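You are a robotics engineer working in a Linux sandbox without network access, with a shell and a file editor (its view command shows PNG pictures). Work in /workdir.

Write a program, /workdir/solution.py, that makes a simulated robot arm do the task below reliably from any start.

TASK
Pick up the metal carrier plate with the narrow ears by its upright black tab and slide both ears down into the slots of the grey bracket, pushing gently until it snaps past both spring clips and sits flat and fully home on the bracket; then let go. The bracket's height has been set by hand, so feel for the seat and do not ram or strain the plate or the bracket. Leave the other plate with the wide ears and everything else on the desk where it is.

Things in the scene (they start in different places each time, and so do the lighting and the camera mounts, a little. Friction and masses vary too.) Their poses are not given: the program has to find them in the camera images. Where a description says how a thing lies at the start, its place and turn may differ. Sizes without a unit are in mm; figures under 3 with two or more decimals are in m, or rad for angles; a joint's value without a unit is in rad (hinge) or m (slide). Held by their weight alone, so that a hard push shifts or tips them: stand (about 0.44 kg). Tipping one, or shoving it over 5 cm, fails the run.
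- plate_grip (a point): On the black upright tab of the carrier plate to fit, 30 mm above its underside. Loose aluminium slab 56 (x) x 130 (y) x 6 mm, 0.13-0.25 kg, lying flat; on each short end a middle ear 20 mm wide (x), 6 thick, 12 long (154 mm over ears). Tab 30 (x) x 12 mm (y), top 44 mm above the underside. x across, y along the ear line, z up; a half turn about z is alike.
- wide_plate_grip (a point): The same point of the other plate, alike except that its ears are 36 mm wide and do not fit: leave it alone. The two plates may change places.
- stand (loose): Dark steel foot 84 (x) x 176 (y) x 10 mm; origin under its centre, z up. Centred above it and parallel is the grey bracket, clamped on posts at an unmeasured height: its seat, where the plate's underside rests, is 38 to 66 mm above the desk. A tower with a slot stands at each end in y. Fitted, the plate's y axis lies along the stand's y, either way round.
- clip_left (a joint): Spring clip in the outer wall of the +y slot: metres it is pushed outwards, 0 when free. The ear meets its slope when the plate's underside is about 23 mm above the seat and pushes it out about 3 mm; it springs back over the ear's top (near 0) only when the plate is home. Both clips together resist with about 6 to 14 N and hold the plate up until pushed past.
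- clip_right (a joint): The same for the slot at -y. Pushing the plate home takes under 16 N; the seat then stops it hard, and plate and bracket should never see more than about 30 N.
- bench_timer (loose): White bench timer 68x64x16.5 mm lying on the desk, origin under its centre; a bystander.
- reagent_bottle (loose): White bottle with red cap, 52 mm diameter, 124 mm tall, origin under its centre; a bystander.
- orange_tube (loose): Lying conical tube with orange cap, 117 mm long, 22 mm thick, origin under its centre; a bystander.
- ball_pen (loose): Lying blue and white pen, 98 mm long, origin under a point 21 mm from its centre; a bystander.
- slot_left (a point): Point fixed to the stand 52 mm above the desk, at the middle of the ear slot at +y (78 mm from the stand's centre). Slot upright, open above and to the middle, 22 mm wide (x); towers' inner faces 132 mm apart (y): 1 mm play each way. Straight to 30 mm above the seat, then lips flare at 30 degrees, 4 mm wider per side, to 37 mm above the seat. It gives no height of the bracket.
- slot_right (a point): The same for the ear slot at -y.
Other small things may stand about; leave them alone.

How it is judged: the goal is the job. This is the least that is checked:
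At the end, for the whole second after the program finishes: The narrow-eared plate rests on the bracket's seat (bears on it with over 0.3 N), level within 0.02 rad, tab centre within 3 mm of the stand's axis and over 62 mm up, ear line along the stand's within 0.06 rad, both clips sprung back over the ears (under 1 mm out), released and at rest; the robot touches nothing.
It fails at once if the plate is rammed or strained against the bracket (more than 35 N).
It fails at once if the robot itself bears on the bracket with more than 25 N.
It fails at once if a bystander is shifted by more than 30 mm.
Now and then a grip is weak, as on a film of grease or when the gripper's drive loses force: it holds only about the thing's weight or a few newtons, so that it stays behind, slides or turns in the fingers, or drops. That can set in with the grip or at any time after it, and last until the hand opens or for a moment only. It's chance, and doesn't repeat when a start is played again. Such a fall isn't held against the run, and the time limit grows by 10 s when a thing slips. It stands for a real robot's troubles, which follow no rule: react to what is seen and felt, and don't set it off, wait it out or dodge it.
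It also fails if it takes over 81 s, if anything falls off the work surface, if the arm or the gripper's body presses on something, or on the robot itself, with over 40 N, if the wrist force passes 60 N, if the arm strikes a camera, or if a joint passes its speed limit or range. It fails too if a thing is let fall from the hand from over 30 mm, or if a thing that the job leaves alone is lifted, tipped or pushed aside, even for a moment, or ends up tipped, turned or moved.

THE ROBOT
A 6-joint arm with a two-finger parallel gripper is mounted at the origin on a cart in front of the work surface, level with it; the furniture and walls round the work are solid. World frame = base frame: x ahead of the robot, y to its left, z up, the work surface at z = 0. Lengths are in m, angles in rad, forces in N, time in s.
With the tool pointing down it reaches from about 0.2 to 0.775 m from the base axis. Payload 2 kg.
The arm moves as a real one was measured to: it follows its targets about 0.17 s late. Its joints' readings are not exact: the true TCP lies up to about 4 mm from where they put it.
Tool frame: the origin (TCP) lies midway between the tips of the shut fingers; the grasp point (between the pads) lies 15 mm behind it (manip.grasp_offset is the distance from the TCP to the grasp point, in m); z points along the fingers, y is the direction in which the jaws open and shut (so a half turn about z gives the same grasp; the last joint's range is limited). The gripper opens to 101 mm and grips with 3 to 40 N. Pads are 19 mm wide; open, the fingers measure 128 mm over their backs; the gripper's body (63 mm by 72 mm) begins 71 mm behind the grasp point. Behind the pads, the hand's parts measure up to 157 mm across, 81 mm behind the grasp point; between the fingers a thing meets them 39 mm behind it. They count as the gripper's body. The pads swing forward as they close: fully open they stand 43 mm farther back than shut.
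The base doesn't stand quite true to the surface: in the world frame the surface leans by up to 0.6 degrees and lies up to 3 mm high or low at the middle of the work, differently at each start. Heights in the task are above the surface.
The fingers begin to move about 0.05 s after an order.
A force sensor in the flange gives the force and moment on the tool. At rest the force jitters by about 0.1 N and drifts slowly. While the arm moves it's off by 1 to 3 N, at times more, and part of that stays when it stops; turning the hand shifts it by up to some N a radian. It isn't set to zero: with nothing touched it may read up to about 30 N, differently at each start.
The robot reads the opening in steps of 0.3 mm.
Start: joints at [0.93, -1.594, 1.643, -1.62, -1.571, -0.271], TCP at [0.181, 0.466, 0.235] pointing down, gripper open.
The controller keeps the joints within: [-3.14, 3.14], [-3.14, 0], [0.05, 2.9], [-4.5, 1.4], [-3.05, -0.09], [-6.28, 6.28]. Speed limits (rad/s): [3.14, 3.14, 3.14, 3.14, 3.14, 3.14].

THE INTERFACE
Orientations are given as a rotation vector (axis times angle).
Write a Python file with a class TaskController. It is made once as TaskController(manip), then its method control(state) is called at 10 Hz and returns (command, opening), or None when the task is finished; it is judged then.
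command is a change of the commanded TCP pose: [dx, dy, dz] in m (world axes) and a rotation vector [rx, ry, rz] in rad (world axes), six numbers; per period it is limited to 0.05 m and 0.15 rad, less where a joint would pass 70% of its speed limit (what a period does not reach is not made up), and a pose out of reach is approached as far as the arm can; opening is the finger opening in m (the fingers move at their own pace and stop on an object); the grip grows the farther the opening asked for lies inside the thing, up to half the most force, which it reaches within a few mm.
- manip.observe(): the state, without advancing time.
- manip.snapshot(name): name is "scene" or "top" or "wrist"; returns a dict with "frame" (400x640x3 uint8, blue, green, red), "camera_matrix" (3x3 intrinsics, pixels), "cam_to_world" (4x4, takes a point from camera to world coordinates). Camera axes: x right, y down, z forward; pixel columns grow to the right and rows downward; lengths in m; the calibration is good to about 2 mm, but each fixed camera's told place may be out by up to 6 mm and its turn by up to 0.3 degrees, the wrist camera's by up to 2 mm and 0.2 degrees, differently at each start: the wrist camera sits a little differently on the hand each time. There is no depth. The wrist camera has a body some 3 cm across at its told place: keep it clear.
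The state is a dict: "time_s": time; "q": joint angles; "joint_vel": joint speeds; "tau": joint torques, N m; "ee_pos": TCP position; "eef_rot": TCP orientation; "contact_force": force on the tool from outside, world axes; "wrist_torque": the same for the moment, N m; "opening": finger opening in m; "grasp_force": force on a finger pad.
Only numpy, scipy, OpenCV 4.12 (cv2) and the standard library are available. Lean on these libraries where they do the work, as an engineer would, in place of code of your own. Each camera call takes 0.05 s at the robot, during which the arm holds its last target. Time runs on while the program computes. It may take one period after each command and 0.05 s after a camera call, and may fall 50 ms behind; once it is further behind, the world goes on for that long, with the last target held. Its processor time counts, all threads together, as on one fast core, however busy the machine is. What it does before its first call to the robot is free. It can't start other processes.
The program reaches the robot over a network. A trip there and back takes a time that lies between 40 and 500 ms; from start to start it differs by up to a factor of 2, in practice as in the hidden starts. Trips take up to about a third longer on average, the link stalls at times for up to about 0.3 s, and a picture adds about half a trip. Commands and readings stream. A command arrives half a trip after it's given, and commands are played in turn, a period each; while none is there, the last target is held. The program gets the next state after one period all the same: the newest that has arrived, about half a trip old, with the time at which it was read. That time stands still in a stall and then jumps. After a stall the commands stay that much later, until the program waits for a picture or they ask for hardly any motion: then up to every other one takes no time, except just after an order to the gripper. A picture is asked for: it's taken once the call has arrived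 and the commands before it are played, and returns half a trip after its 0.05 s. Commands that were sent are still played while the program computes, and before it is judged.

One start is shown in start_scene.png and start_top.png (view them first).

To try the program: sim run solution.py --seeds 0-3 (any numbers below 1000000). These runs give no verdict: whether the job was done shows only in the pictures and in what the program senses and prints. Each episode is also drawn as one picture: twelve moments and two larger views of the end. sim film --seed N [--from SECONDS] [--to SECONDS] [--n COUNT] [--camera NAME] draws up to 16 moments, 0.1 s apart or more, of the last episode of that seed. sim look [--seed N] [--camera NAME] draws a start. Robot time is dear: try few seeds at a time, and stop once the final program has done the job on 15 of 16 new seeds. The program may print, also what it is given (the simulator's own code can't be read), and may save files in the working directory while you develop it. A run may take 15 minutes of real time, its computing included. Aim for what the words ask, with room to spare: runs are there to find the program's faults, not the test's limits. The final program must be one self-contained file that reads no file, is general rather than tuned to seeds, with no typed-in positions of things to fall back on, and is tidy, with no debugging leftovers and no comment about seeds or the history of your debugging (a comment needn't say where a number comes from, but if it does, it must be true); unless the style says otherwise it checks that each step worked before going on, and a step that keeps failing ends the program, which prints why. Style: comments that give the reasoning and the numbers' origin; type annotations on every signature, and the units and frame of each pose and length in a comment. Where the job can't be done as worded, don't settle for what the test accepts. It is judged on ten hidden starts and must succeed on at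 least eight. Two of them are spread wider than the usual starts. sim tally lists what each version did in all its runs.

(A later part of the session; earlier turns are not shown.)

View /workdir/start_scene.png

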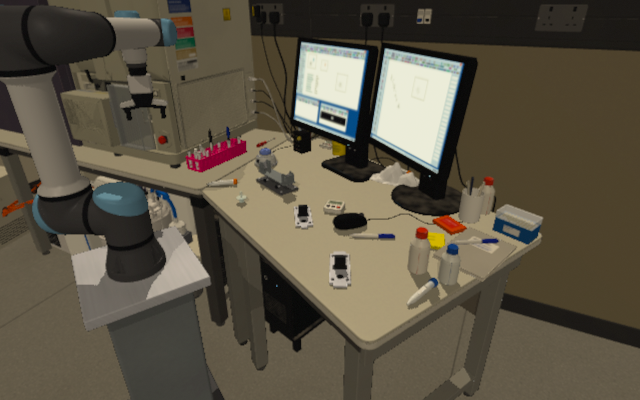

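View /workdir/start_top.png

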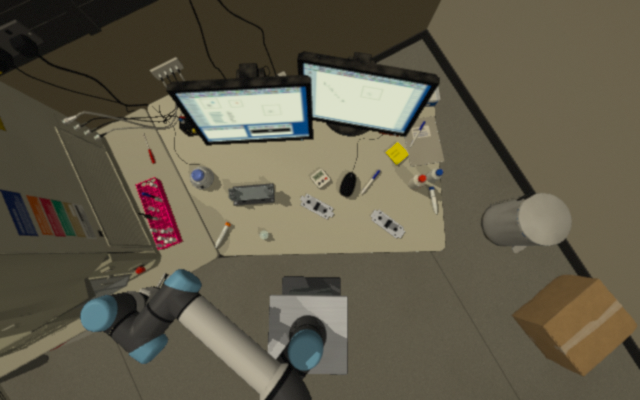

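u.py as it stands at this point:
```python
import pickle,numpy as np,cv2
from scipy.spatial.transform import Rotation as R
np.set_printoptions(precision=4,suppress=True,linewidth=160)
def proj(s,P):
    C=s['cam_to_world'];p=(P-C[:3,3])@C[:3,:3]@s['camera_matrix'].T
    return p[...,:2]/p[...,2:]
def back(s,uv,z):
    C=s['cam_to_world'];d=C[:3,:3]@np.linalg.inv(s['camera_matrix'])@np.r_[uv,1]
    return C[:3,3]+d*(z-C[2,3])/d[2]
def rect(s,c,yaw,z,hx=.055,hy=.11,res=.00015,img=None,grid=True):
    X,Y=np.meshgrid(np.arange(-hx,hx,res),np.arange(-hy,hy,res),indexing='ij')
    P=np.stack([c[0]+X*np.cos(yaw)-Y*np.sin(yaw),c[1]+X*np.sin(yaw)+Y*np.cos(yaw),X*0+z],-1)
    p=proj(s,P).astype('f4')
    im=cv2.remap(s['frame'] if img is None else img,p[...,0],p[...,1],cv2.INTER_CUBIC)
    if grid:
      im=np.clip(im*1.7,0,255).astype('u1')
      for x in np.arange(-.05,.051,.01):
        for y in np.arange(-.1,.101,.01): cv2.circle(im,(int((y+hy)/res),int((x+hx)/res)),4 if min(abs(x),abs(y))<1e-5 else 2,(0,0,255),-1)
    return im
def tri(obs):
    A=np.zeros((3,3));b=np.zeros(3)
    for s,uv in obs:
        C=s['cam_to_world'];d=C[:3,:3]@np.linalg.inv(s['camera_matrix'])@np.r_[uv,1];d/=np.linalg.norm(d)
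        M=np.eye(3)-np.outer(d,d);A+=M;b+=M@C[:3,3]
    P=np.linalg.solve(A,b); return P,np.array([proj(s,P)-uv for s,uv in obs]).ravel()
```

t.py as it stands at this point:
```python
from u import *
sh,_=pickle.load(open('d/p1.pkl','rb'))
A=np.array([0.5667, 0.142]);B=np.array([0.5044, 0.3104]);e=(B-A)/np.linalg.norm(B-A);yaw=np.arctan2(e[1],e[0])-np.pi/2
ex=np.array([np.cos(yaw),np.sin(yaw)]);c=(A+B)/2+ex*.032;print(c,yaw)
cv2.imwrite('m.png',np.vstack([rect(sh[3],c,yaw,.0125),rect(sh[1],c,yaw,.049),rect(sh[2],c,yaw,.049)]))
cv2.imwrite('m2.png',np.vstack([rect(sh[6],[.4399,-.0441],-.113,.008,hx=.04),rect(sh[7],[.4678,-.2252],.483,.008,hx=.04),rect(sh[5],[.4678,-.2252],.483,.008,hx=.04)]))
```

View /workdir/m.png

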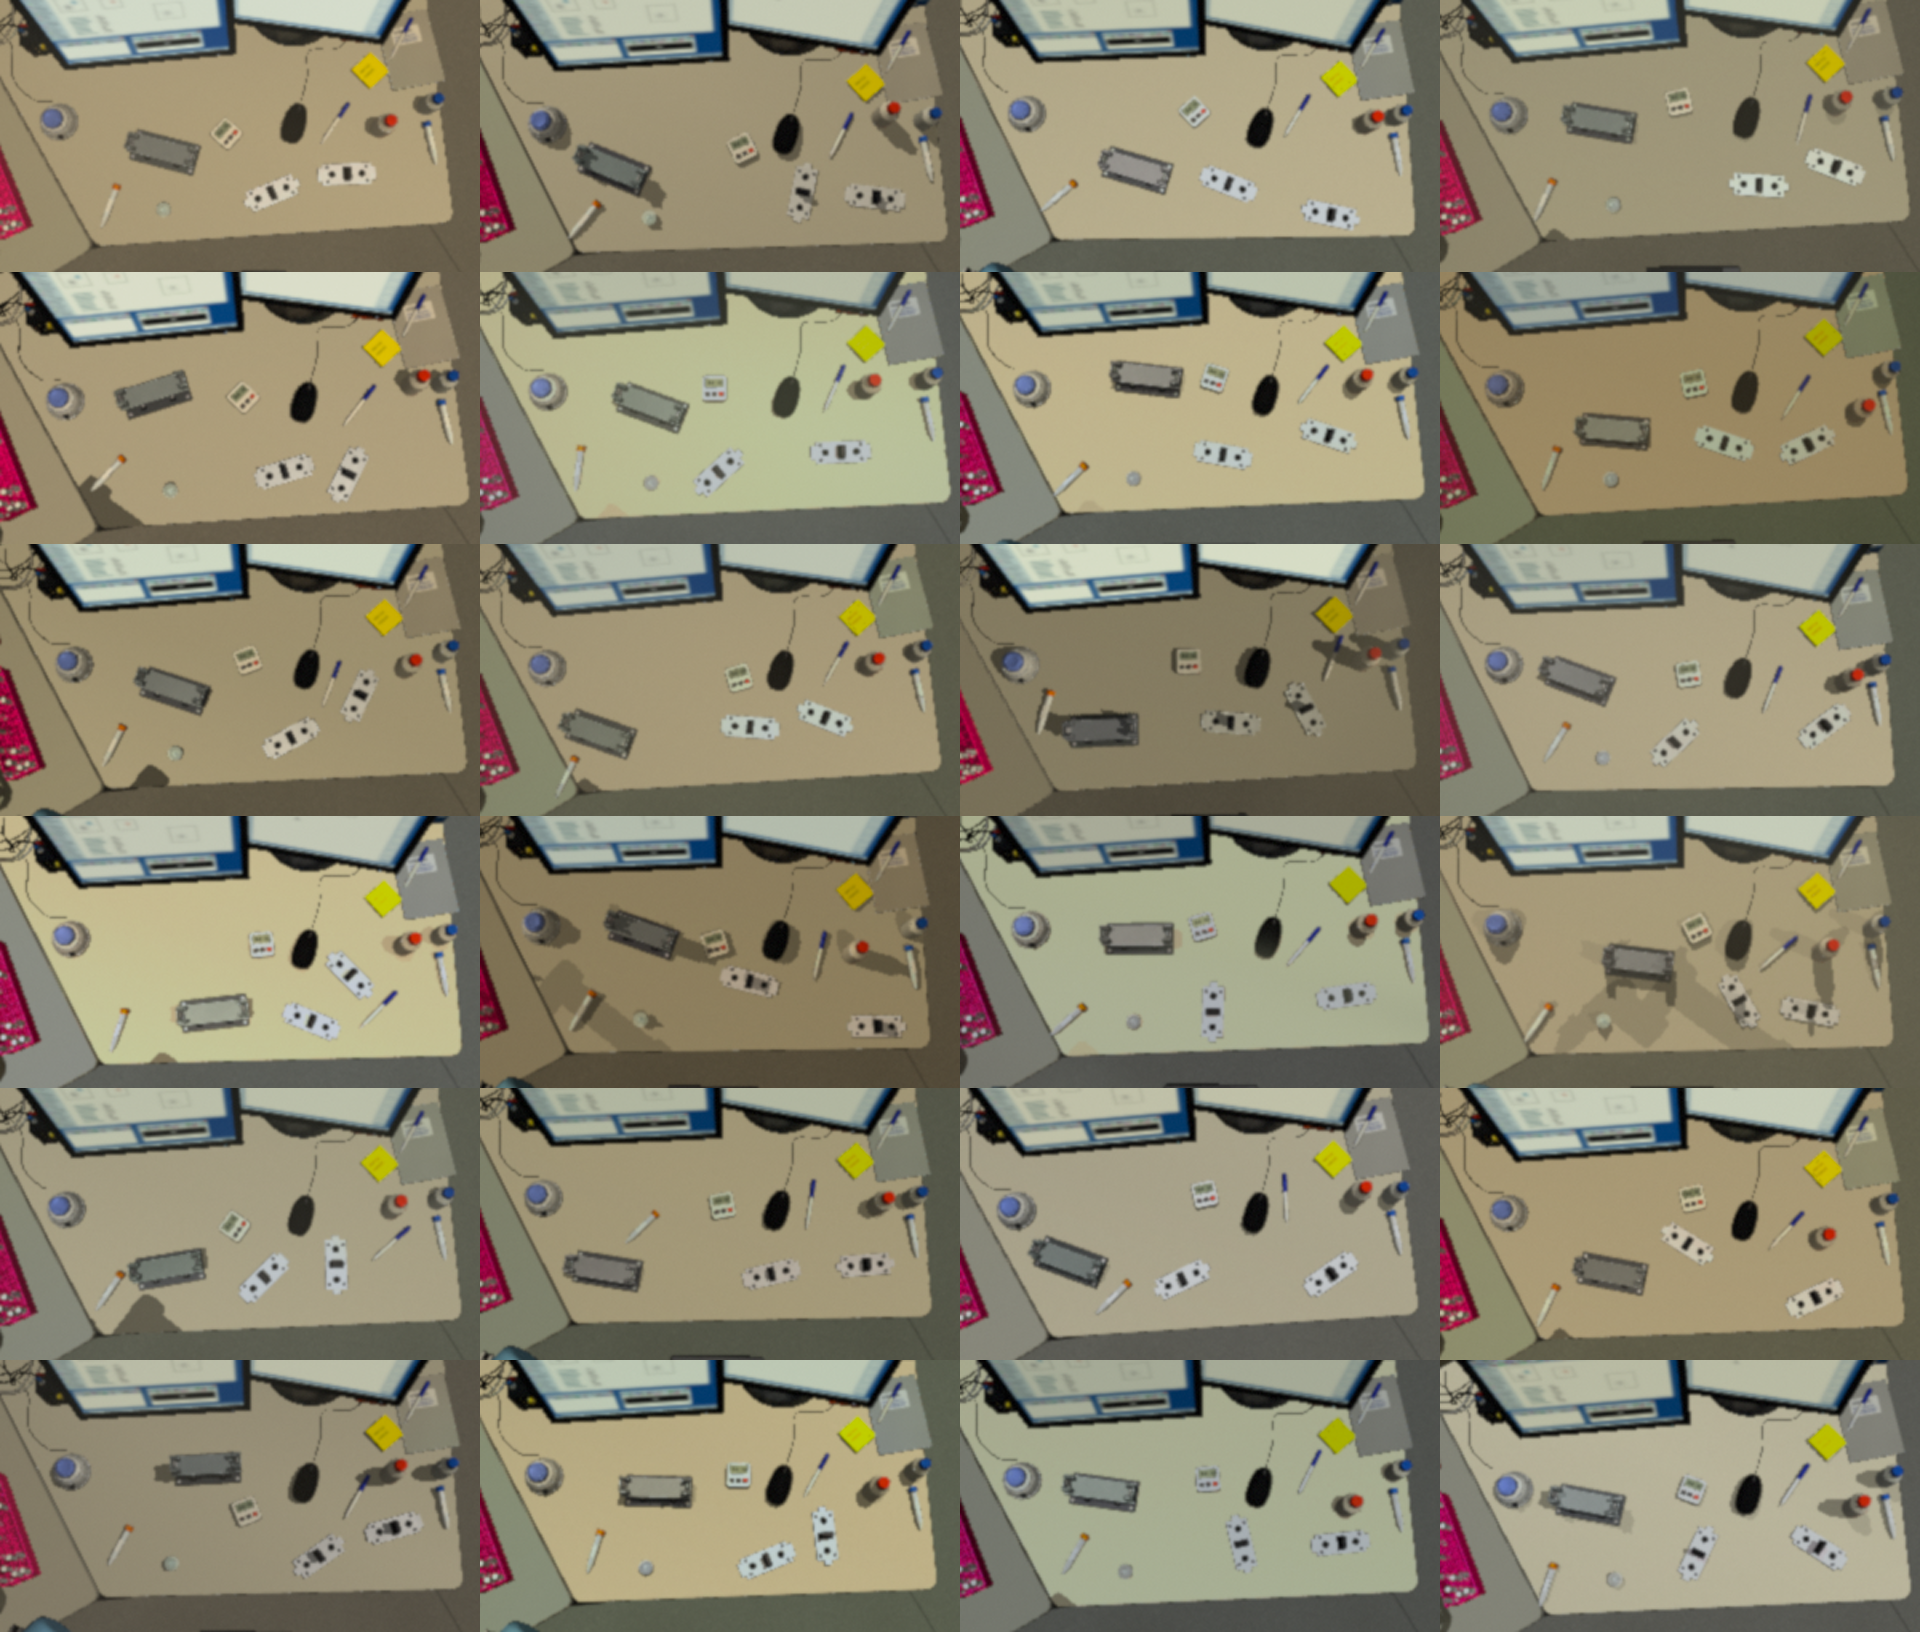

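```bash
cd /workdir; cat > vis.py <<'E'
from __future__ import annotations

from collections import deque
from dataclasses import dataclass
from typing import Any, Callable, Generator, Sequence

import cv2
import numpy as np
from scipy.optimize import least_squares
from scipy.spatial.transform import Rotation

cv2.setNumThreads(1)  # all threads' processor time is charged, so more of them gain nothing

MM = 1e-3
UP = np.array([0.0, 0.0, 1.0])


# ---------------------------------------------------------------- geometry

@dataclass(frozen=True)
class Pose:
    """Rigid pose of a child frame in a parent frame: position in m, and rotation."""
    pos: np.ndarray
    rot: Rotation

    def __mul__(self, other: Pose) -> Pose:
        return Pose(self.apply(other.pos), self.rot * other.rot)

    def inv(self) -> Pose:
        return Pose(-self.rot.inv().apply(self.pos), self.rot.inv())

    def apply(self, points: np.ndarray) -> np.ndarray:
        """Points from the child frame to the parent frame (m)."""
        return self.rot.apply(points) + self.pos

    def shifted(self, offset: np.ndarray) -> Pose:
        """The same pose moved by offset (m, parent axes)."""
        return Pose(self.pos + offset, self.rot)

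    def axis(self, index: int) -> np.ndarray:
        """The child's x, y or z axis in the parent frame."""
        return self.rot.as_matrix()[:, index]

    @property
    def yaw(self) -> float:
        """Heading of the child's x axis in the parent frame (rad)."""
        return float(np.arctan2(self.axis(0)[1], self.axis(0)[0]))


def flat_pose(x: float, y: float, z: float, yaw: float) -> Pose:
    """A level pose (m, rad, parent frame)."""
    return Pose(np.array([x, y, z], float), Rotation.from_euler("z", yaw))


# ---------------------------------------------------------------- edge models
# An edge model is an array with one row per edge point, in the object's frame:
# position (3, m) and the unit normal towards the brighter side (3).

def line(start: Sequence[float], end: Sequence[float], z: float, normal: Sequence[float]) -> np.ndarray:
    """Edge points every 2 mm from start to end (x, y) at height z; all in mm, object frame."""
    count = max(2, int(np.linalg.norm(np.subtract(end, start)) / 2) + 1)
    return np.array([[x * MM, y * MM, z * MM, *normal, 0.0] for x, y in np.linspace(start, end, count)])


def disc(x: float, y: float, z: float, radius: float, bright: bool) -> np.ndarray:
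    """Edge points round a bright or dark disc; centre and radius in mm, object frame."""
    turn = np.linspace(0, 2 * np.pi, int(4 * radius), endpoint=False)
    outward = np.c_[np.cos(turn), np.sin(turn), np.zeros_like(turn)]
    return np.c_[(np.array([x, y, z]) + radius * outward) * MM, -outward if bright else outward]


def mirrored(edges: np.ndarray, axis: int) -> np.ndarray:
    """The edges together with their mirror image along the object's x (0) or y (1)."""
    image = edges.copy()
    image[:, [axis, axis + 3]] *= -1
    return np.vstack([edges, image])


def fourfold(*parts: np.ndarray) -> np.ndarray:
    """Edges given for one quadrant, repeated in all four."""
    return mirrored(mirrored(np.vstack(parts), 0), 1)


# Plate frame: origin under the centre of the slab. The outline is from the task; the two dark
# discs, four screws and the tab's dark base were measured in rectified wrist pictures. The middle
# of the long sides is left out, because the tab or the fingers hide it.
PLATE_DISCS = mirrored(disc(0, 40, 6.3, 8.8, False), 1)
PLATE_SCREWS = fourfold(disc(19, 52, 7, 4, False))
PLATE_EDGES = np.vstack([PLATE_DISCS, PLATE_SCREWS, fourfold(
    line((28, 26), (28, 63), 6, (-1, 0)), line((20, 65), (26, 65), 6, (0, -1)), line((1, 77), (8, 77), 6, (0, -1)))])
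PLATE_SHAPE = np.vstack([PLATE_EDGES, fourfold(
    line((28, 1), (28, 24), 6, (-1, 0)), line((1, 9), (16, 9), 8, (0, 1)))])
# The edges that only one of the two plates has.
NARROW_EARS = fourfold(line((10, 68), (10, 75), 6, (-1, 0)), line((12.5, 65), (16, 65), 6, (0, -1)))
WIDE_EARS = fourfold(line((18, 68), (18, 75), 6, (-1, 0)), line((12.5, 77), (16, 77), 6, (0, -1)))

# Stand frame: origin under the foot's centre, turned so that the wrist camera is on its -x side;
# from there the bracket hides the foot's far half. The foot's size is from the task; its bright
# screws and the seat (52 x 180 mm) were measured in rectified wrist pictures.
STAND_SHAPE = fourfold(line((42, 1), (42, 86), 10, (1, 0)), line((1, 88), (40, 88), 10, (0, 1)))
FOOT_SCREWS = mirrored(disc(-33, 78, 12, 4.5, True), 1)
FOOT_EDGES = np.vstack([FOOT_SCREWS, mirrored(np.vstack([
    line((-42, 1), (-42, 84), 1, (-1, 0)), line((-38, 88), (-24, 88), 10, (0, 1))]), 1)])
SEAT_EDGES = mirrored(line((-26, 1), (-26, 74), 0, (1, 0)), 1)  # z counted from the seat


# ---------------------------------------------------------------- vision

class Picture:
    """A calibrated picture. Its blue channel is used: there the metal differs most from the tan desk."""

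    def __init__(self, snapshot: dict[str, Any]) -> None:
        self.frame = snapshot["frame"].astype(np.float32)
        self.matrix = np.asarray(snapshot["camera_matrix"])
        to_world = np.asarray(snapshot["cam_to_world"])
        self.camera = Pose(to_world[:3, 3].copy(), Rotation.from_matrix(to_world[:3, :3]))  # world frame
        self.blue = cv2.GaussianBlur(self.frame[..., 0], (0, 0), 0.6)
        self.grey = cv2.GaussianBlur(self.frame.mean(axis=2), (0, 0), 0.6)

    def project(self, points: np.ndarray) -> np.ndarray:
        """Pixels of points (m, world frame)."""
        rays = (points - self.camera.pos) @ (self.camera.rot.as_matrix() @ self.matrix.T)
        return rays[..., :2] / np.maximum(rays[..., 2:], 1e-3)


def sample(image: np.ndarray, pixels: np.ndarray) -> np.ndarray:
    """Interpolated image values at a two-dimensional array of pixels."""
    return cv2.remap(image, pixels.astype(np.float32), None, cv2.INTER_CUBIC, borderMode=cv2.BORDER_REPLICATE)


def search(picture: Picture, image: np.ndarray, edges: np.ndarray, centre: np.ndarray, half_size: Sequence[float],
           cell: float, yaws: np.ndarray, count: int = 1) -> list[tuple[float, Pose]]:
    """The best level placements (score, world pose) of an edge model, at least 60 mm apart.

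    Its origin is tried within half_size (x, y; m) of centre (m, world) on a grid of cell (m), at
    each of yaws (rad). The score, at most 1, is how well the directions of the brightness
    gradients agree with the model's normals, which hardly depends on light and shadow.
    """
    margin = int(np.linalg.norm(edges[:, :2], axis=1).max() / cell) + 2
    reach = (np.asarray(half_size) / cell).astype(int)
    xs, ys = (centre[i] + cell * np.arange(-reach[i] - margin, reach[i] + margin + 1) for i in (0, 1))
    grid = np.stack(np.meshgrid(xs, ys, [centre[2] + edges[:, 2].mean()], indexing="ij"), -1)[:, :, 0]
    level = cv2.GaussianBlur(np.log(np.maximum(sample(image, picture.project(grid)), 0) + 10), (0, 0), 0.8)
    slope = np.stack(np.gradient(level), -1)
    slope /= np.linalg.norm(slope, axis=-1, keepdims=True) + 0.03  # 3 % a cell is about the noise
    scores = []
    for yaw in yaws:
        turn = Rotation.from_euler("z", yaw)
        cells = np.rint(turn.apply(edges[:, :3])[:, :2] / cell).astype(int) + margin
        template = np.zeros((2 * margin + 1, 2 * margin + 1, 2), np.float32)
        np.add.at(template, tuple(cells.T), turn.apply(edges[:, 3:])[:, :2] / len(edges))
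        scores.append(cv2.matchTemplate(slope, template, cv2.TM_CCORR))
    best, best_yaw = np.max(scores, axis=0), np.argmax(scores, axis=0)
    found = []
    for _ in range(count):
        i, j = np.unravel_index(best.argmax(), best.shape)
        found.append((float(best[i, j]), flat_pose(xs[i + margin], ys[j + margin], centre[2], yaws[best_yaw[i, j]])))
        cv2.circle(best, (int(j), int(i)), int(60 * MM / cell), -1.0, -1)
    return found


def find_edges(picture: Picture, image: np.ndarray, edges: np.ndarray, pose: Pose,
               reach: float) -> tuple[np.ndarray, np.ndarray, np.ndarray]:
    """Look up to reach (pixels) across each model edge, placed at pose (world), for a step in brightness.

    Returns the pixel of each step, the edge's normal in the picture, and a weight from 0 (none) to 1.
    """
    points, normals = pose.apply(edges[:, :3]), pose.rot.apply(edges[:, 3:])
    pixels = picture.project(points)
    along = picture.project(points + MM * np.cross(pose.axis(2), normals)) - pixels
    along /= np.linalg.norm(along, axis=1, keepdims=True) + 1e-9
    across = along[:, ::-1] * (1, -1)
    across *= np.sign(np.sum(across * (picture.project(points + MM * normals) - pixels), axis=1, keepdims=True))
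    step = 0.25  # pixels
    offsets = np.arange(-reach - 1, reach + 1 + step / 2, step)
    lines = pixels[:, None] + offsets[:, None] * across[:, None]
    profile = np.mean([sample(image, lines + side * along[:, None]) for side in (-0.8, 0, 0.8)], axis=0)
    rise, offsets = profile[:, 6:] - profile[:, :-6], offsets[3:-3]
    is_peak = (rise[:, 1:-1] >= rise[:, :-2]) & (rise[:, 1:-1] > rise[:, 2:])
    # The square root lets a faint edge in the right place win over a shadow's edge farther off.
    merit = np.sqrt(np.maximum(rise[:, 1:-1], 0)) * is_peak / (1 + (offsets[1:-1] / reach) ** 2)
    rows, peak = np.arange(len(edges)), merit.argmax(axis=1) + 1
    before, top, after = rise[rows, peak - 1], rise[rows, peak], rise[rows, peak + 1]
    shift = offsets[peak] + step * np.clip(0.5 * (after - before) / (2 * top - before - after + 1e-6), -1, 1)
    inside = np.all((pixels > 3) & (pixels < np.array(image.shape[::-1]) - 4), axis=1)
    weight = np.clip((top - 2) / 6, 0, 1) * (merit.max(axis=1) > 0) * inside  # noise is about 2 grey levels
    return pixels + shift[:, None] * across, across, weight


def support(picture: Picture, image: np.ndarray, edges: np.ndarray, pose: Pose) -> float:
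    """The share of the model's edges that the picture shows within a pixel of where pose (world) puts them."""
    found, _, weight = find_edges(picture, image, edges, pose, 1.5)
    return float(np.mean(weight * (np.linalg.norm(found - picture.project(pose.apply(edges[:, :3])), axis=1) < 1)))


def fit_edges(views: Sequence[tuple[Picture, np.ndarray]], place: Callable[[np.ndarray], list[tuple[np.ndarray, Pose]]],
              spread: np.ndarray) -> np.ndarray:
    """The parameters with which the (edges, world pose) parts from place(parameters) best match all views.

    The parameters start at zero; spread is how far each is expected to be from that.
    """
    params = np.zeros(len(spread))
    for reach in (4.0, 2.5, 1.5, 1.5):
        matches = [[find_edges(picture, image, edges, pose, reach) for picture, image in views]
                   for edges, pose in place(params * spread)]

        def residuals(trial: np.ndarray) -> np.ndarray:
            misses = [0.3 * trial]  # the prior, on the scale of an edge point's error of 0.3 pixels
            for (edges, pose), seen in zip(place(trial * spread), matches):
                points = pose.apply(edges[:, :3])
                for (picture, _), (found, across, weight) in zip(views, seen):
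                    miss = np.sum((picture.project(points) - found) * across, axis=1) / (reach / 3)
                    misses.append(weight * (reach / 3) * np.sign(miss) * np.sqrt(np.log1p(miss ** 2)))  # Cauchy loss
            return np.concatenate(misses)

        params = least_squares(residuals, params, method="lm", max_nfev=60, xtol=1e-3, ftol=1e-3).x
    return params * spread


def nudged(pose: Pose, change: np.ndarray) -> Pose:
    """The pose moved by change[:3] (m) and turned by change[3:6] (rad), both in its own axes."""
    return pose * Pose(change[:3], Rotation.from_rotvec(change[3:6]))


def fit_plate(picture: Picture, guess: Pose, tilt_spread: float) -> tuple[float, Pose]:
    """Support and world pose of a plate that lies close to guess (world), tilted by about tilt_spread (rad)."""
    spread = np.array([5 * MM, 5 * MM, 5 * MM, tilt_spread, tilt_spread, 0.05])
    pose = nudged(guess, fit_edges([(picture, picture.blue)], lambda p: [(PLATE_EDGES, nudged(guess, p))], spread))
    return support(picture, picture.blue, np.vstack([PLATE_DISCS, PLATE_SCREWS]), pose), pose


def narrowness(picture: Picture, plate: Pose) -> float:
    """From -1 (wide ears) to 1 (narrow ears), for the plate at a world pose."""
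    return support(picture, picture.blue, NARROW_EARS, plate) - support(picture, picture.blue, WIDE_EARS, plate)


def fit_stand(pictures: Sequence[Picture], guess: Pose) -> tuple[float, Pose, float]:
    """Support, world pose and seat height over the desk (m) of the stand, from a guess (world) good to 30 mm."""
    first = pictures[0]
    _, guess = search(first, first.grey, np.vstack([FOOT_EDGES, FOOT_SCREWS]), guess.pos, (0.035, 0.035), 1.2 * MM,
                      guess.yaw + np.radians(np.arange(-12, 13, 1.5)))[0]
    views = [(picture, picture.grey) for picture in pictures]
    spread = np.array([5 * MM, 5 * MM, 5 * MM, 0.002, 0.002, 0.05, 5 * MM])
    foot = nudged(guess, fit_edges(views, lambda p: [(FOOT_EDGES, nudged(guess, p))], spread[:6]))
    heights = np.arange(36, 69) * MM
    scores = [sum(support(*view, SEAT_EDGES, foot.shifted(h * UP)) for view in views) for h in heights]
    height = heights[np.argmax(np.convolve(scores, np.ones(5), "same"))]

    def place(p: np.ndarray) -> list[tuple[np.ndarray, Pose]]:
        return [(FOOT_EDGES, nudged(foot, p)), (SEAT_EDGES, nudged(foot, p) * flat_pose(0, 0, height + p[6], 0))]

    params = fit_edges(views, place, spread)
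    worst = min(np.mean([support(*view, *part) for view in views]) for part in place(params))
    return float(worst), nudged(foot, params), float(height + params[6])
E
cat > t.py <<'E'
from u import *
from vis import *
import time
o=pickle.load(open('d/p0.pkl','rb'))
ims=[]
for f in [f'pics/look_{i}.png' for i in range(1,7)]+[f'd/top_{i}.png' for i in range(10,34)]:
    s=dict(o['top'],frame=cv2.imread(f));p=Picture(s);t=time.process_time()
    a=search(p,p.blue,PLATE_SHAPE,np.array([.5,0,0]),(.25,.55),.003,np.radians(np.arange(-90,90,6)),4)
    b=search(p,p.grey,STAND_SHAPE,np.array([.5,0,0]),(.25,.55),.003,np.radians(np.arange(-90,90,5)),3)
    print(f,np.array([x[0] for x in a]),np.array([x[0] for x in b]),b[0][1].pos,round(b[0][1].yaw,2),round(time.process_time()-t,2))
    im=cv2.resize(s['frame'],None,fx=1.5,fy=1.5)
    for E,q in ((PLATE_SHAPE,a[0][1]),(PLATE_SHAPE,a[1][1]),(STAND_SHAPE,b[0][1])):
        for u in p.project(q.apply(E[:,:3])): im[int(u[1]*1.5+.75),int(u[0]*1.5+.75)]=(0,0,255)
    ims.append(im[165:420,270:660])
cv2.imwrite('m.png',np.vstack([np.hstack(ims[i:i+5]) for i in range(0,30,5)]))
sh,_=pickle.load(open('d/p1.pkl','rb'))
P=[Picture(s) for s in sh]
def pr(q): return q.pos*1000,np.degrees(q.rot.as_euler('xyz'))
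for v in ([0],[1],[2],[3],[2,1],[1,2,3]):
    t=time.process_time();s,q,h=fit_stand([P[i] for i in v],flat_pose(.55,.245,0,.3));print(v,round(s,2),*pr(q),h,time.process_time()-t)
for i in (5,6,7):
  for g in (flat_pose(.432,-.033,0,-.1),flat_pose(.455,-.213,0,.45)):
    t=time.process_time();sc,g=search(P[i],P[i].blue,PLATE_SHAPE,g.pos,(.03,.03),.0012,g.yaw+np.radians(np.arange(-12,13,2)))[0]
    for ts in (.003,.1):
      s,q=fit_plate(P[i],g,ts);print(i,round(sc,2),round(s,2),*pr(q),round(narrowness(P[i],q),2),round(time.process_time()-t,2))
E
python3 t.py
```

View /workdir/m.png

```text
pics/look_1.png [0.6108 0.6009 0.2646 0.2561] [0.7054 0.4421 0.414 ] [0.551 0.243 0.   ] 0.35 0.55
pics/look_2.png [0.582  0.5277 0.2734 0.2729] [0.7142 0.4197 0.3854] [0.524 0.177 0.   ] -0.35 0.47
pics/look_3.png [0.6543 0.6401 0.2926 0.2757] [0.6993 0.4185 0.3476] [0.494 0.207 0.   ] 0.09 0.47
pics/look_4.png [0.6493 0.6461 0.3178 0.2482] [0.6911 0.3746 0.372 ] [0.596 0.123 0.   ] -0.35 0.49
pics/look_5.png [0.6425 0.6271 0.2788 0.2745] [0.7195 0.3986 0.3811] [0.53  0.288 0.   ] -0.17 0.49
pics/look_6.png [0.6218 0.5954 0.2601 0.2557] [0.6431 0.3494 0.3483] [0.641 0.135 0.   ] -0.17 0.48
d/top_10.png [0.6434 0.62   0.2914 0.2511] [0.6846 0.3453 0.3341] [0.527 0.201 0.   ] -0.26 0.48
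d/top_11.png [0.6042 0.5867 0.3023 0.2803] [0.7372 0.5234 0.4347] [0.485 0.279 0.   ] -0.44 0.46
d/top_12.png [0.6536 0.6372 0.2949 0.2862] [0.6812 0.3655 0.3614] [0.479 0.168 0.   ] -0.26 0.47
d/top_13.png [0.6751 0.6646 0.2928 0.2611] [0.6969 0.3697 0.354 ] [0.605 0.21  0.   ] -0.17 0.46
d/top_14.png [0.6654 0.6449 0.2922 0.2699] [0.7066 0.3913 0.365 ] [0.605 0.225 0.   ] 0.26 0.46
d/top_15.png [0.6329 0.6018 0.2588 0.2421] [0.673  0.3775 0.3594] [0.569 0.18  0.   ] -0.35 0.46
d/top_16.png [0.6202 0.6151 0.2566 0.2481] [0.7181 0.4109 0.3641] [0.647 0.141 0.   ] -0.17 0.47
d/top_17.png [0.6695 0.6684 0.3305 0.2403] [0.675  0.4124 0.3757] [0.509 0.174 0.   ] -0.09 0.48
d/top_18.png [0.6547 0.6213 0.279  0.2614] [0.6963 0.3711 0.3629] [0.542 0.174 0.   ] -0.35 0.47
d/top_19.png [0.6638 0.6583 0.2749 0.2602] [0.6885 0.3595 0.3553] [0.434 0.315 0.   ] -0.35 0.47
d/top_20.png [0.5589 0.5412 0.3031 0.2522] [0.686  0.513  0.4649] [0.44  0.252 0.   ] 0.0 0.48
d/top_21.png [0.6012 0.5971 0.2897 0.2682] [0.6447 0.3713 0.3529] [0.569 0.267 0.   ] -0.35 0.49
d/top_22.png [0.6469 0.6234 0.2909 0.2779] [0.6737 0.393  0.383 ] [0.41  0.075 0.   ] 0.09 0.48
d/top_23.png [0.6162 0.5919 0.2898 0.2721] [0.7454 0.4554 0.452 ] [0.614 0.204 0.   ] -0.35 0.48
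d/top_24.png [0.5674 0.5226 0.2933 0.2679] [0.7286 0.4888 0.4225] [0.605 0.162 0.   ] 0.0 0.49
d/top_25.png [0.5962 0.5896 0.3026 0.2691] [0.7049 0.4978 0.3839] [0.539 0.111 0.   ] -0.17 0.49
d/top_26.png [0.6457 0.6351 0.2659 0.2646] [0.6721 0.3763 0.3704] [0.452 0.186 0.   ] 0.17 0.48
d/top_27.png [0.6087 0.5533 0.3028 0.2552] [0.7005 0.4113 0.3806] [0.449 0.297 0.   ] -0.17 0.48
d/top_28.png [0.6682 0.6402 0.3225 0.2547] [0.7491 0.4375 0.3937] [0.476 0.339 0.   ] -0.35 0.52
d/top_29.png [0.6661 0.6218 0.2981 0.2595] [0.6788 0.3914 0.3548] [0.44 0.18 0.  ] -0.17 0.51
d/top_30.png [0.5897 0.5852 0.2795 0.2495] [0.6884 0.3779 0.3746] [0.638 0.093 0.   ] 0.09 0.56
d/top_31.png [0.6347 0.6257 0.2906 0.2808] [0.7149 0.4223 0.3838] [0.584 0.171 0.   ] -0.09 0.48
d/top_32.png [0.5631 0.5504 0.2815 0.2579] [0.6899 0.3761 0.364 ] [0.581 0.255 0.   ] -0.17 0.49
d/top_33.png [0.5774 0.5624 0.2922 0.2815] [0.6773 0.4094 0.3775] [0.548 0.24  0.   ] -0.17 0.48
[0] 0.96 [559.5264 234.3775   2.0213] [ 0.012   0.2097 20.3525] 0.04848913468522267 0.08363175999999939
[1] 0.87 [559.1602 234.975    1.1842] [-0.0229  0.1775 20.3231] 0.05311019473175327 0.08244129699999903
[2] 0.85 [560.0887 234.7126   1.7157] [-0.0959  0.1752 20.4521] 0.04627359994268504 0.08154334399999996
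[3] 0.81 [559.057  234.8934   1.2401] [-0.1122  0.2223 20.3296] 0.02571940057405863 0.09021428799999853
[2, 1] 0.88 [559.3995 234.7453   3.2787] [-0.1541  0.5057 20.3603] 0.04585874718582759 0.10087390200000002
[1, 2, 3] 0.88 [559.312  234.8536   3.0873] [-0.4049  0.8411 20.3458] 0.044442249139046514 0.12480752400000128
5 0.68 1.0 [439.5039 -44.2905   1.8533] [ 0.0144  0.2552 -6.4842] -0.82 0.04
5 0.68 1.0 [439.0353 -44.5047   2.9755] [-0.415   2.3017 -6.5304] -0.84 0.05
5 0.76 1.0 [ 465.8009 -227.1145    1.7656] [-0.5024  0.2584 27.6707] 0.97 0.04
5 0.76 0.99 [ 465.9223 -227.4447    0.9402] [-1.1511  1.9235 27.5139] 0.97 0.05
6 0.62 0.99 [439.2036 -44.0122   3.2804] [ 0.0959  0.3599 -6.4779] -0.87 0.04
6 0.62 0.97 [439.0066 -43.9982   3.5331] [ 0.2948  1.727  -6.4039] -0.87 0.05
6 0.66 0.76 [ 465.9714 -228.3374    1.1472] [-0.7775  0.0906 27.6816] 0.89 0.04
6 0.66 0.76 [ 466.1183 -228.707     0.6363] [-0.9999  0.3049 27.6881] 0.89 0.05
7 0.63 0.78 [441.047  -42.0264   0.5982] [ 0.0838  0.1078 -6.5081] -0.86 0.04
7 0.63 0.78 [440.9656 -42.1456   0.7697] [ 0.0936  0.5075 -6.4987] -0.86 0.05
7 0.76 1.0 [ 466.339  -225.7922    3.3259] [-0.1197  0.3863 27.6988] 0.74 0.04
7 0.76 1.0 [ 466.1707 -225.8649    3.4703] [-0.3325  1.324  27.5847] 0.76 0.05
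```

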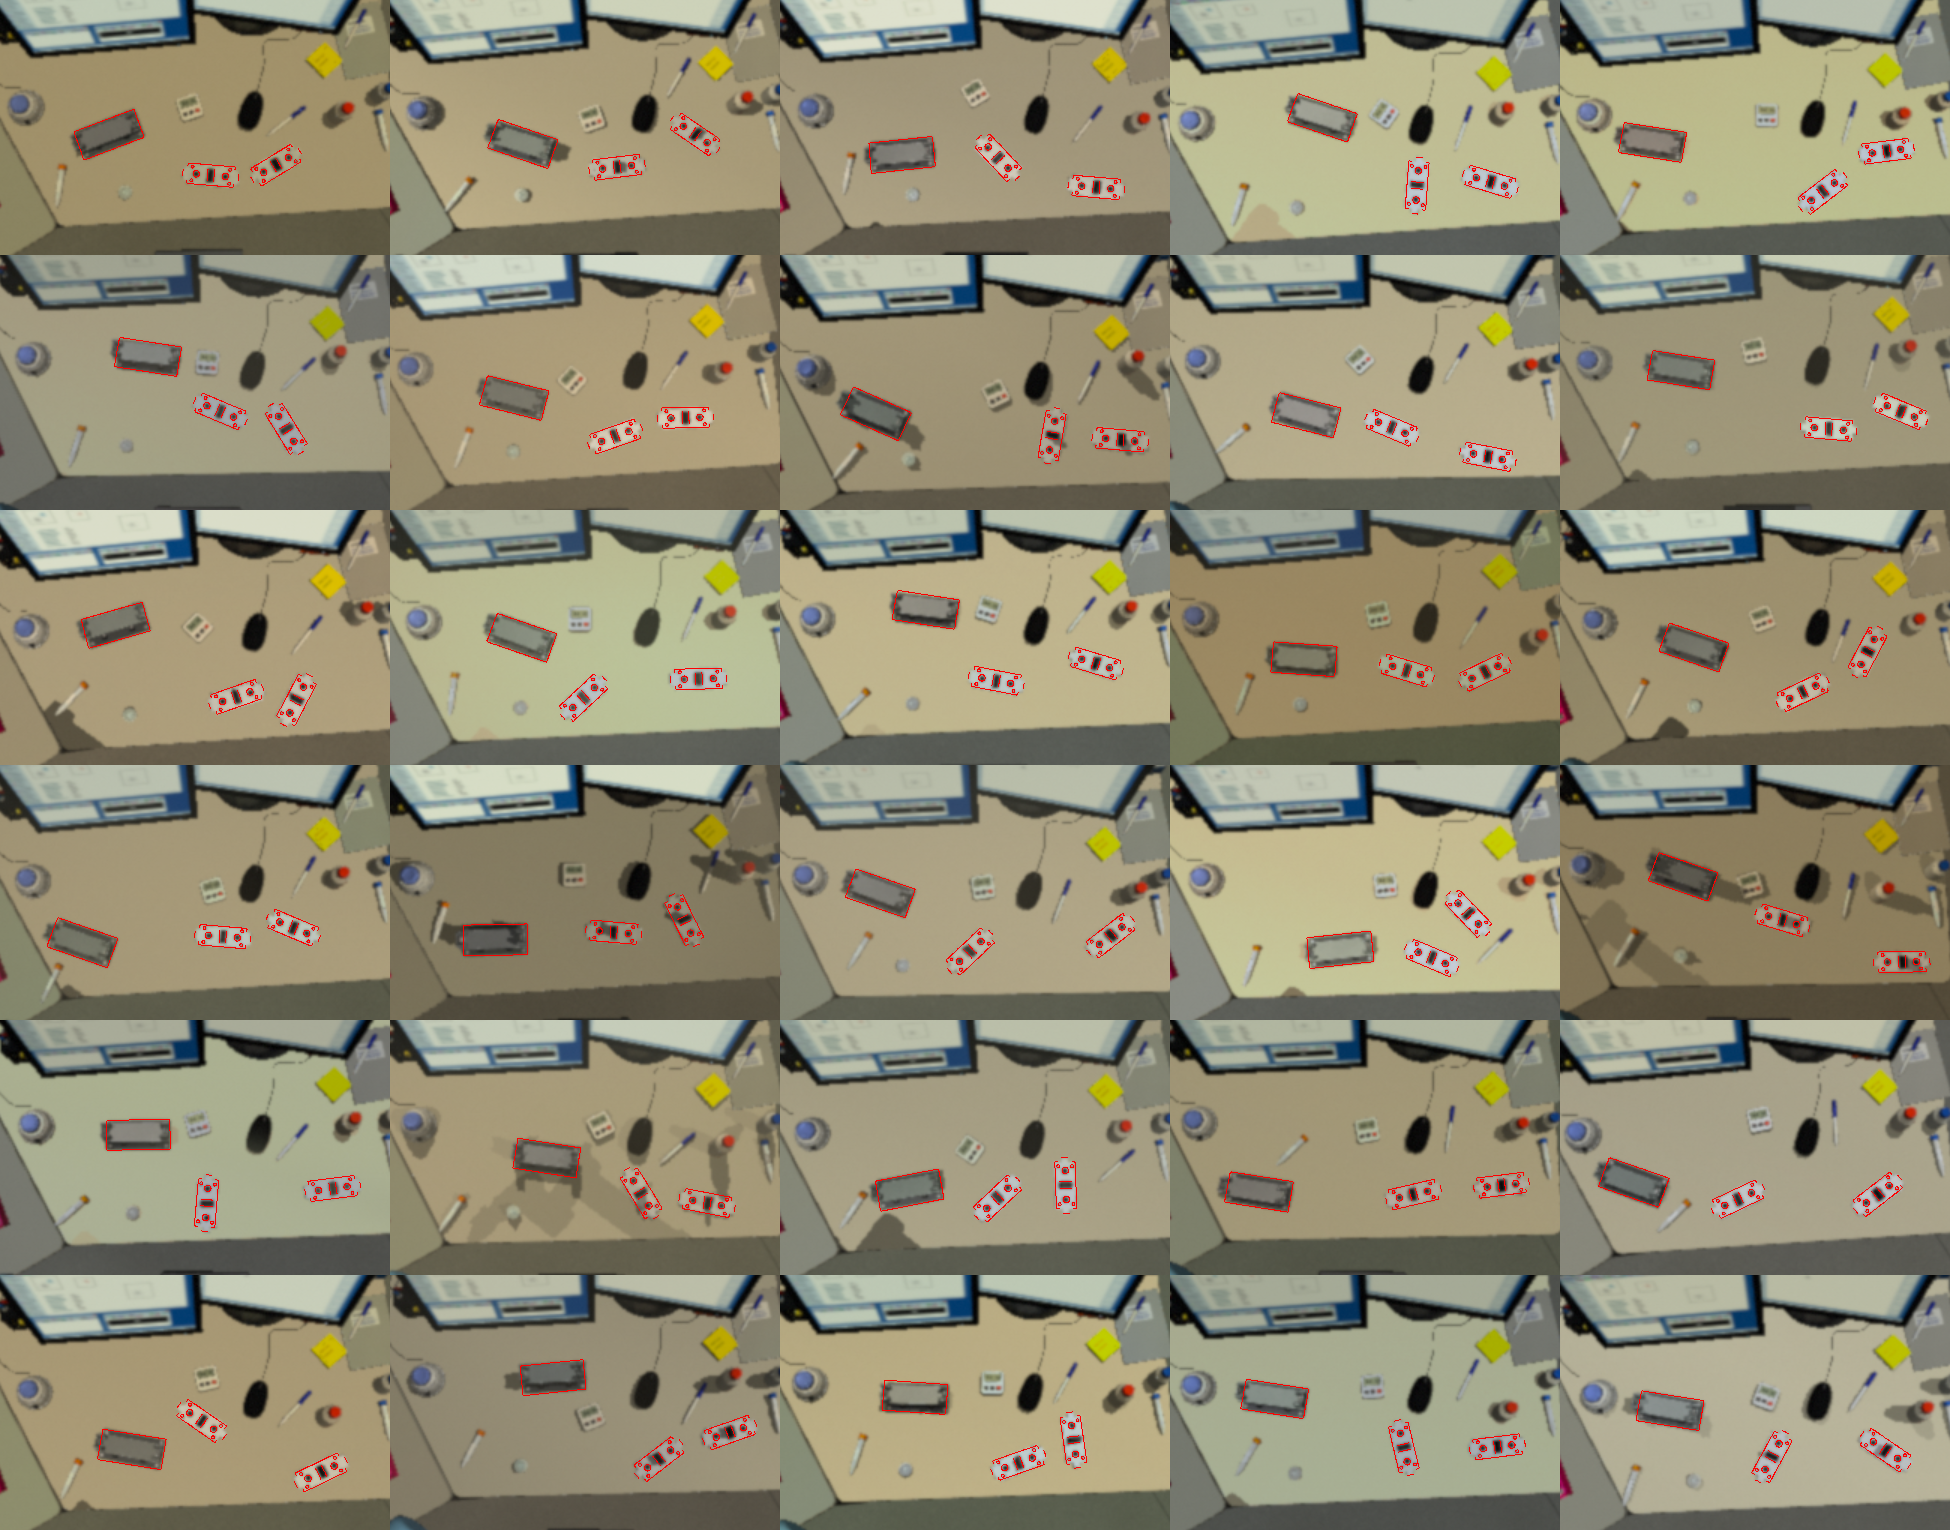

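```bash
cd /workdir; cat > t.py <<'E'
from u import *
o=pickle.load(open('d/p0.pkl','rb'))
cv2.imwrite('m.png',np.vstack([cv2.resize(o['top']['frame'][30:170,150:460],None,fx=4,fy=4,interpolation=cv2.INTER_CUBIC),cv2.resize(o['scene']['frame'][20:200,230:540],None,fx=4,fy=4,interpolation=cv2.INTER_CUBIC)]))
from vis import *
sh,_=pickle.load(open('d/p1.pkl','rb'))
P=[Picture(s) for s in sh]
g=flat_pose(.5594,.2348,.003,np.radians(20.35))
views=[(P[i],P[i].grey) for i in (0,1,2,3)]
# free positions of separate features
def free(E,g,views,ax):
    sp=np.full(3,1e-9);sp[ax]=.01
    return fit_edges(views,lambda p:[(E,g*Pose(p,Rotation.identity()))],sp)*1000
print('screw',free(disc(-33,78,12,4.5,True),g,views,[0,1,2]),free(disc(-33,-78,12,4.5,True),g,views,[0,1,2]))
print('foot near',free(line((-42,-84),(-42,84),1,(-1,0)),g,views,[0,2]))
print('foot far',free(line((42,-60),(42,60),10,(1,0)),g,[views[1],views[3]],[0]))
print('foot ends',[free(line((-38,s*88),(-24,s*88),10,(0,s)),g,views,[1]) for s in (1,-1)])
print('seat near',free(line((-26,-70),(-26,70),46,(1,0)),g,views,[0,2]))
print('seat far',free(line((26,-50),(26,50),46,(-1,0)),g,[views[1],views[3]],[0,2]),free(line((26,-50),(26,50),46,(1,0)),g,[views[2]],[0]))
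for i,g in ((6,flat_pose(.4392,-.044,.0033,np.radians(-6.48))),(7,flat_pose(.4663,-.2258,.0033,np.radians(27.7))),(5,flat_pose(.4395,-.0443,.0019,np.radians(-6.48)))):
    v=[(P[i],P[i].blue)]
    print(i)
    for x,y,z,r in [(0,40,6.3,8.8),(0,-40,6.3,8.8)]+[(a*19,b*52,7,4) for a in (1,-1) for b in (1,-1)]: print(x,y,free(disc(x,y,z,r,False),g,v,[0,1])[:2])
    print('sides',[free(line((s*28,-60),(s*28,60),6,(-s,0)),g,v,[0])[0] for s in (1,-1)],'ends',[free(line((-8,s*77),(8,s*77),6,(0,-s)),g,v,[1])[1] for s in (1,-1)])
E
python3 t.py
```

View /workdir/m.png

```text
screw [ 1.02   -0.1212  1.2307] [0.9497 0.0165 1.2302]
foot near [-0.1431 -0.      1.0069]
foot far [-0.421  0.     0.   ]
foot ends [array([-0.    , -0.7598,  0.    ]), array([0.    , 0.3721, 0.    ])]
seat near [ 0.5792 -0.     -1.1003]
seat far [ 0.8565  0.     -3.0209] [0.5573 0.     0.    ]
6
0 40 [0.1218 0.2006]
0 -40 [ 0.0684 -0.2308]
19 52 [0.303  0.0935]
19 -52 [ 0.0619 -0.1569]
-19 52 [0.0277 0.2482]
-19 -52 [-0.1396 -0.1016]
sides [np.float64(-0.432072670244771), np.float64(0.21719565877800978)] ends [np.float64(-0.5202024409995815), np.float64(0.1454130561421739)]
7
0 40 [0.3154 0.203 ]
0 -40 [ 0.2469 -0.2197]
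19 52 [0.1232 0.2481]
19 -52 [ 0.0483 -0.1842]
-19 52 [0.2716 0.1709]
-19 -52 [ 0.1239 -0.3055]
sides [np.float64(-0.4861714896050261), np.float64(0.22662091419159533)] ends [np.float64(-0.3145599710739065), np.float64(0.07913546162513645)]
5
0 40 [0.0829 0.4429]
0 -40 [ 0.1366 -0.1178]
19 52 [0.1466 0.1353]
19 -52 [ 0.1471 -0.2671]
-19 52 [-0.2216  0.4731]
-19 -52 [ 0.106  -0.0576]
sides [np.float64(-0.3028299758937013), np.float64(0.07628446470326372)] ends [np.float64(-0.424505266187816), np.float64(-0.10558643147779558)]
```

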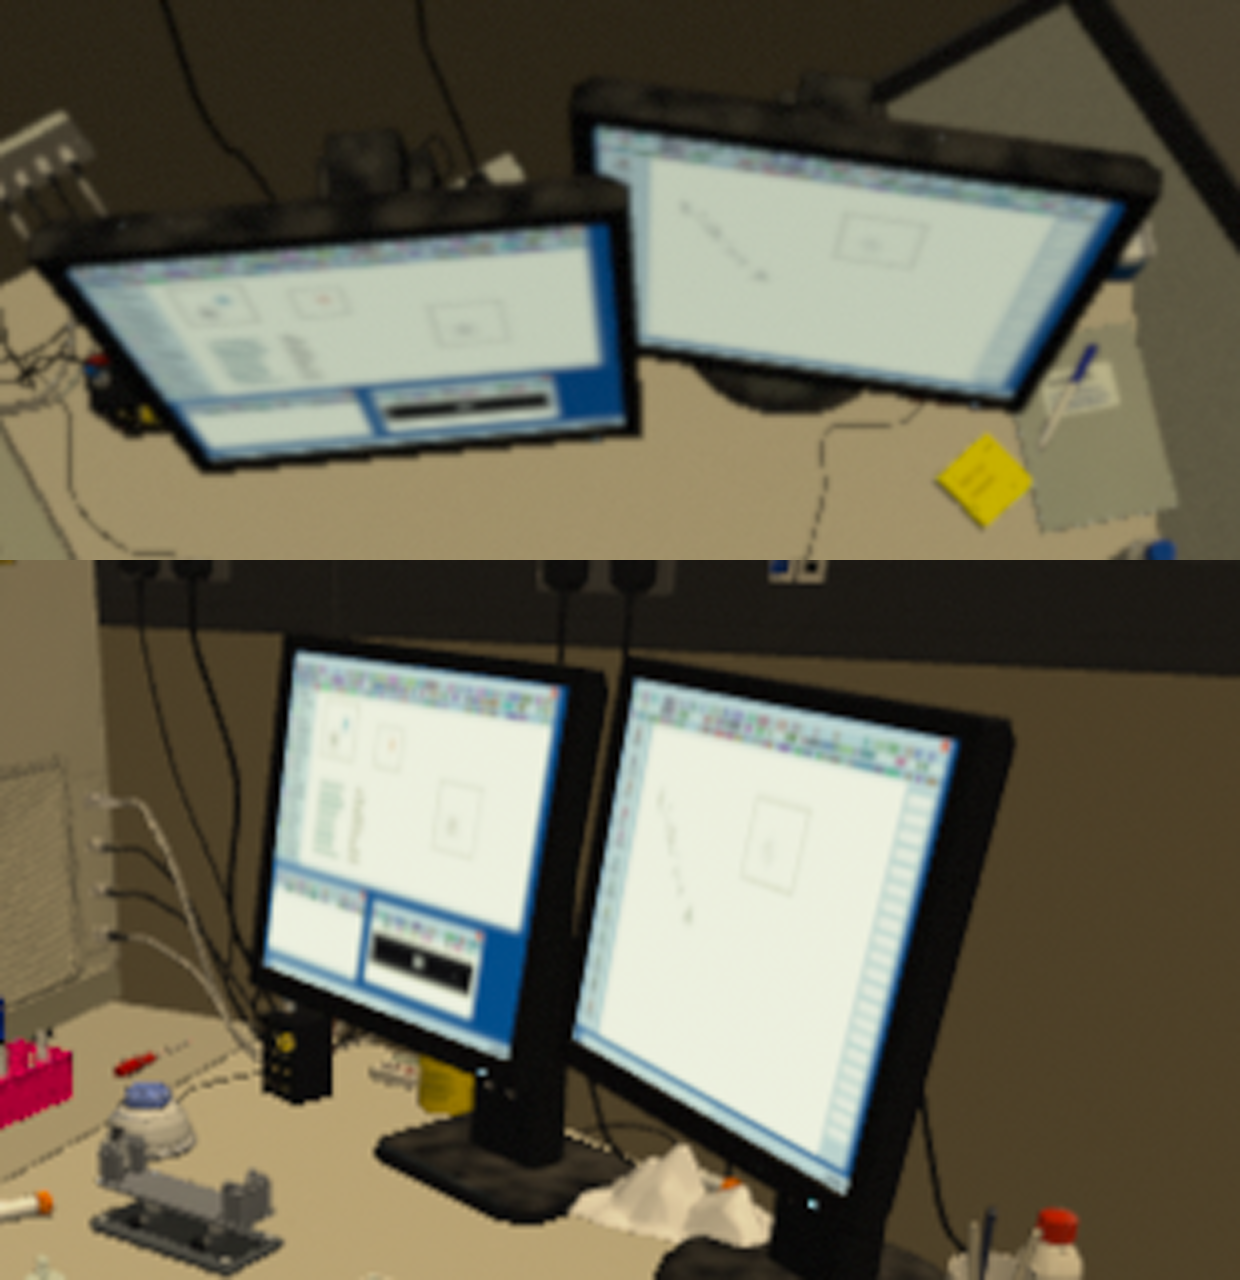

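```bash
cd /workdir; cat > t.py <<'E'
from u import *
o=pickle.load(open('d/p0.pkl','rb'))
for a,b in [((210,460),(262,962)),((625,424),(510,1060)),((68,268),(296,650)),((608,222),(568,686))]:
    print(tri([(o['top'],np.array(a)/4+(150,30)),(o['scene'],(np.array(b)-(0,560))/4+(230,20))]))
E
python3 t.py
```

```text
(array([0.7322, 0.3834, 0.2062]), array([ 0.6935, -1.3761, -1.3543,  0.1819]))
(array([0.7596, 0.0076, 0.2035]), array([ 0.7354, -1.2389, -1.4952,  0.3662]))
(array([0.7805, 0.3815, 0.5014]), array([ 0.804 , -1.5821, -1.2572,  0.2406]))
(array([0.8071, 0.0106, 0.5006]), array([ 0.7943, -1.2644, -1.2309,  0.4635]))
```

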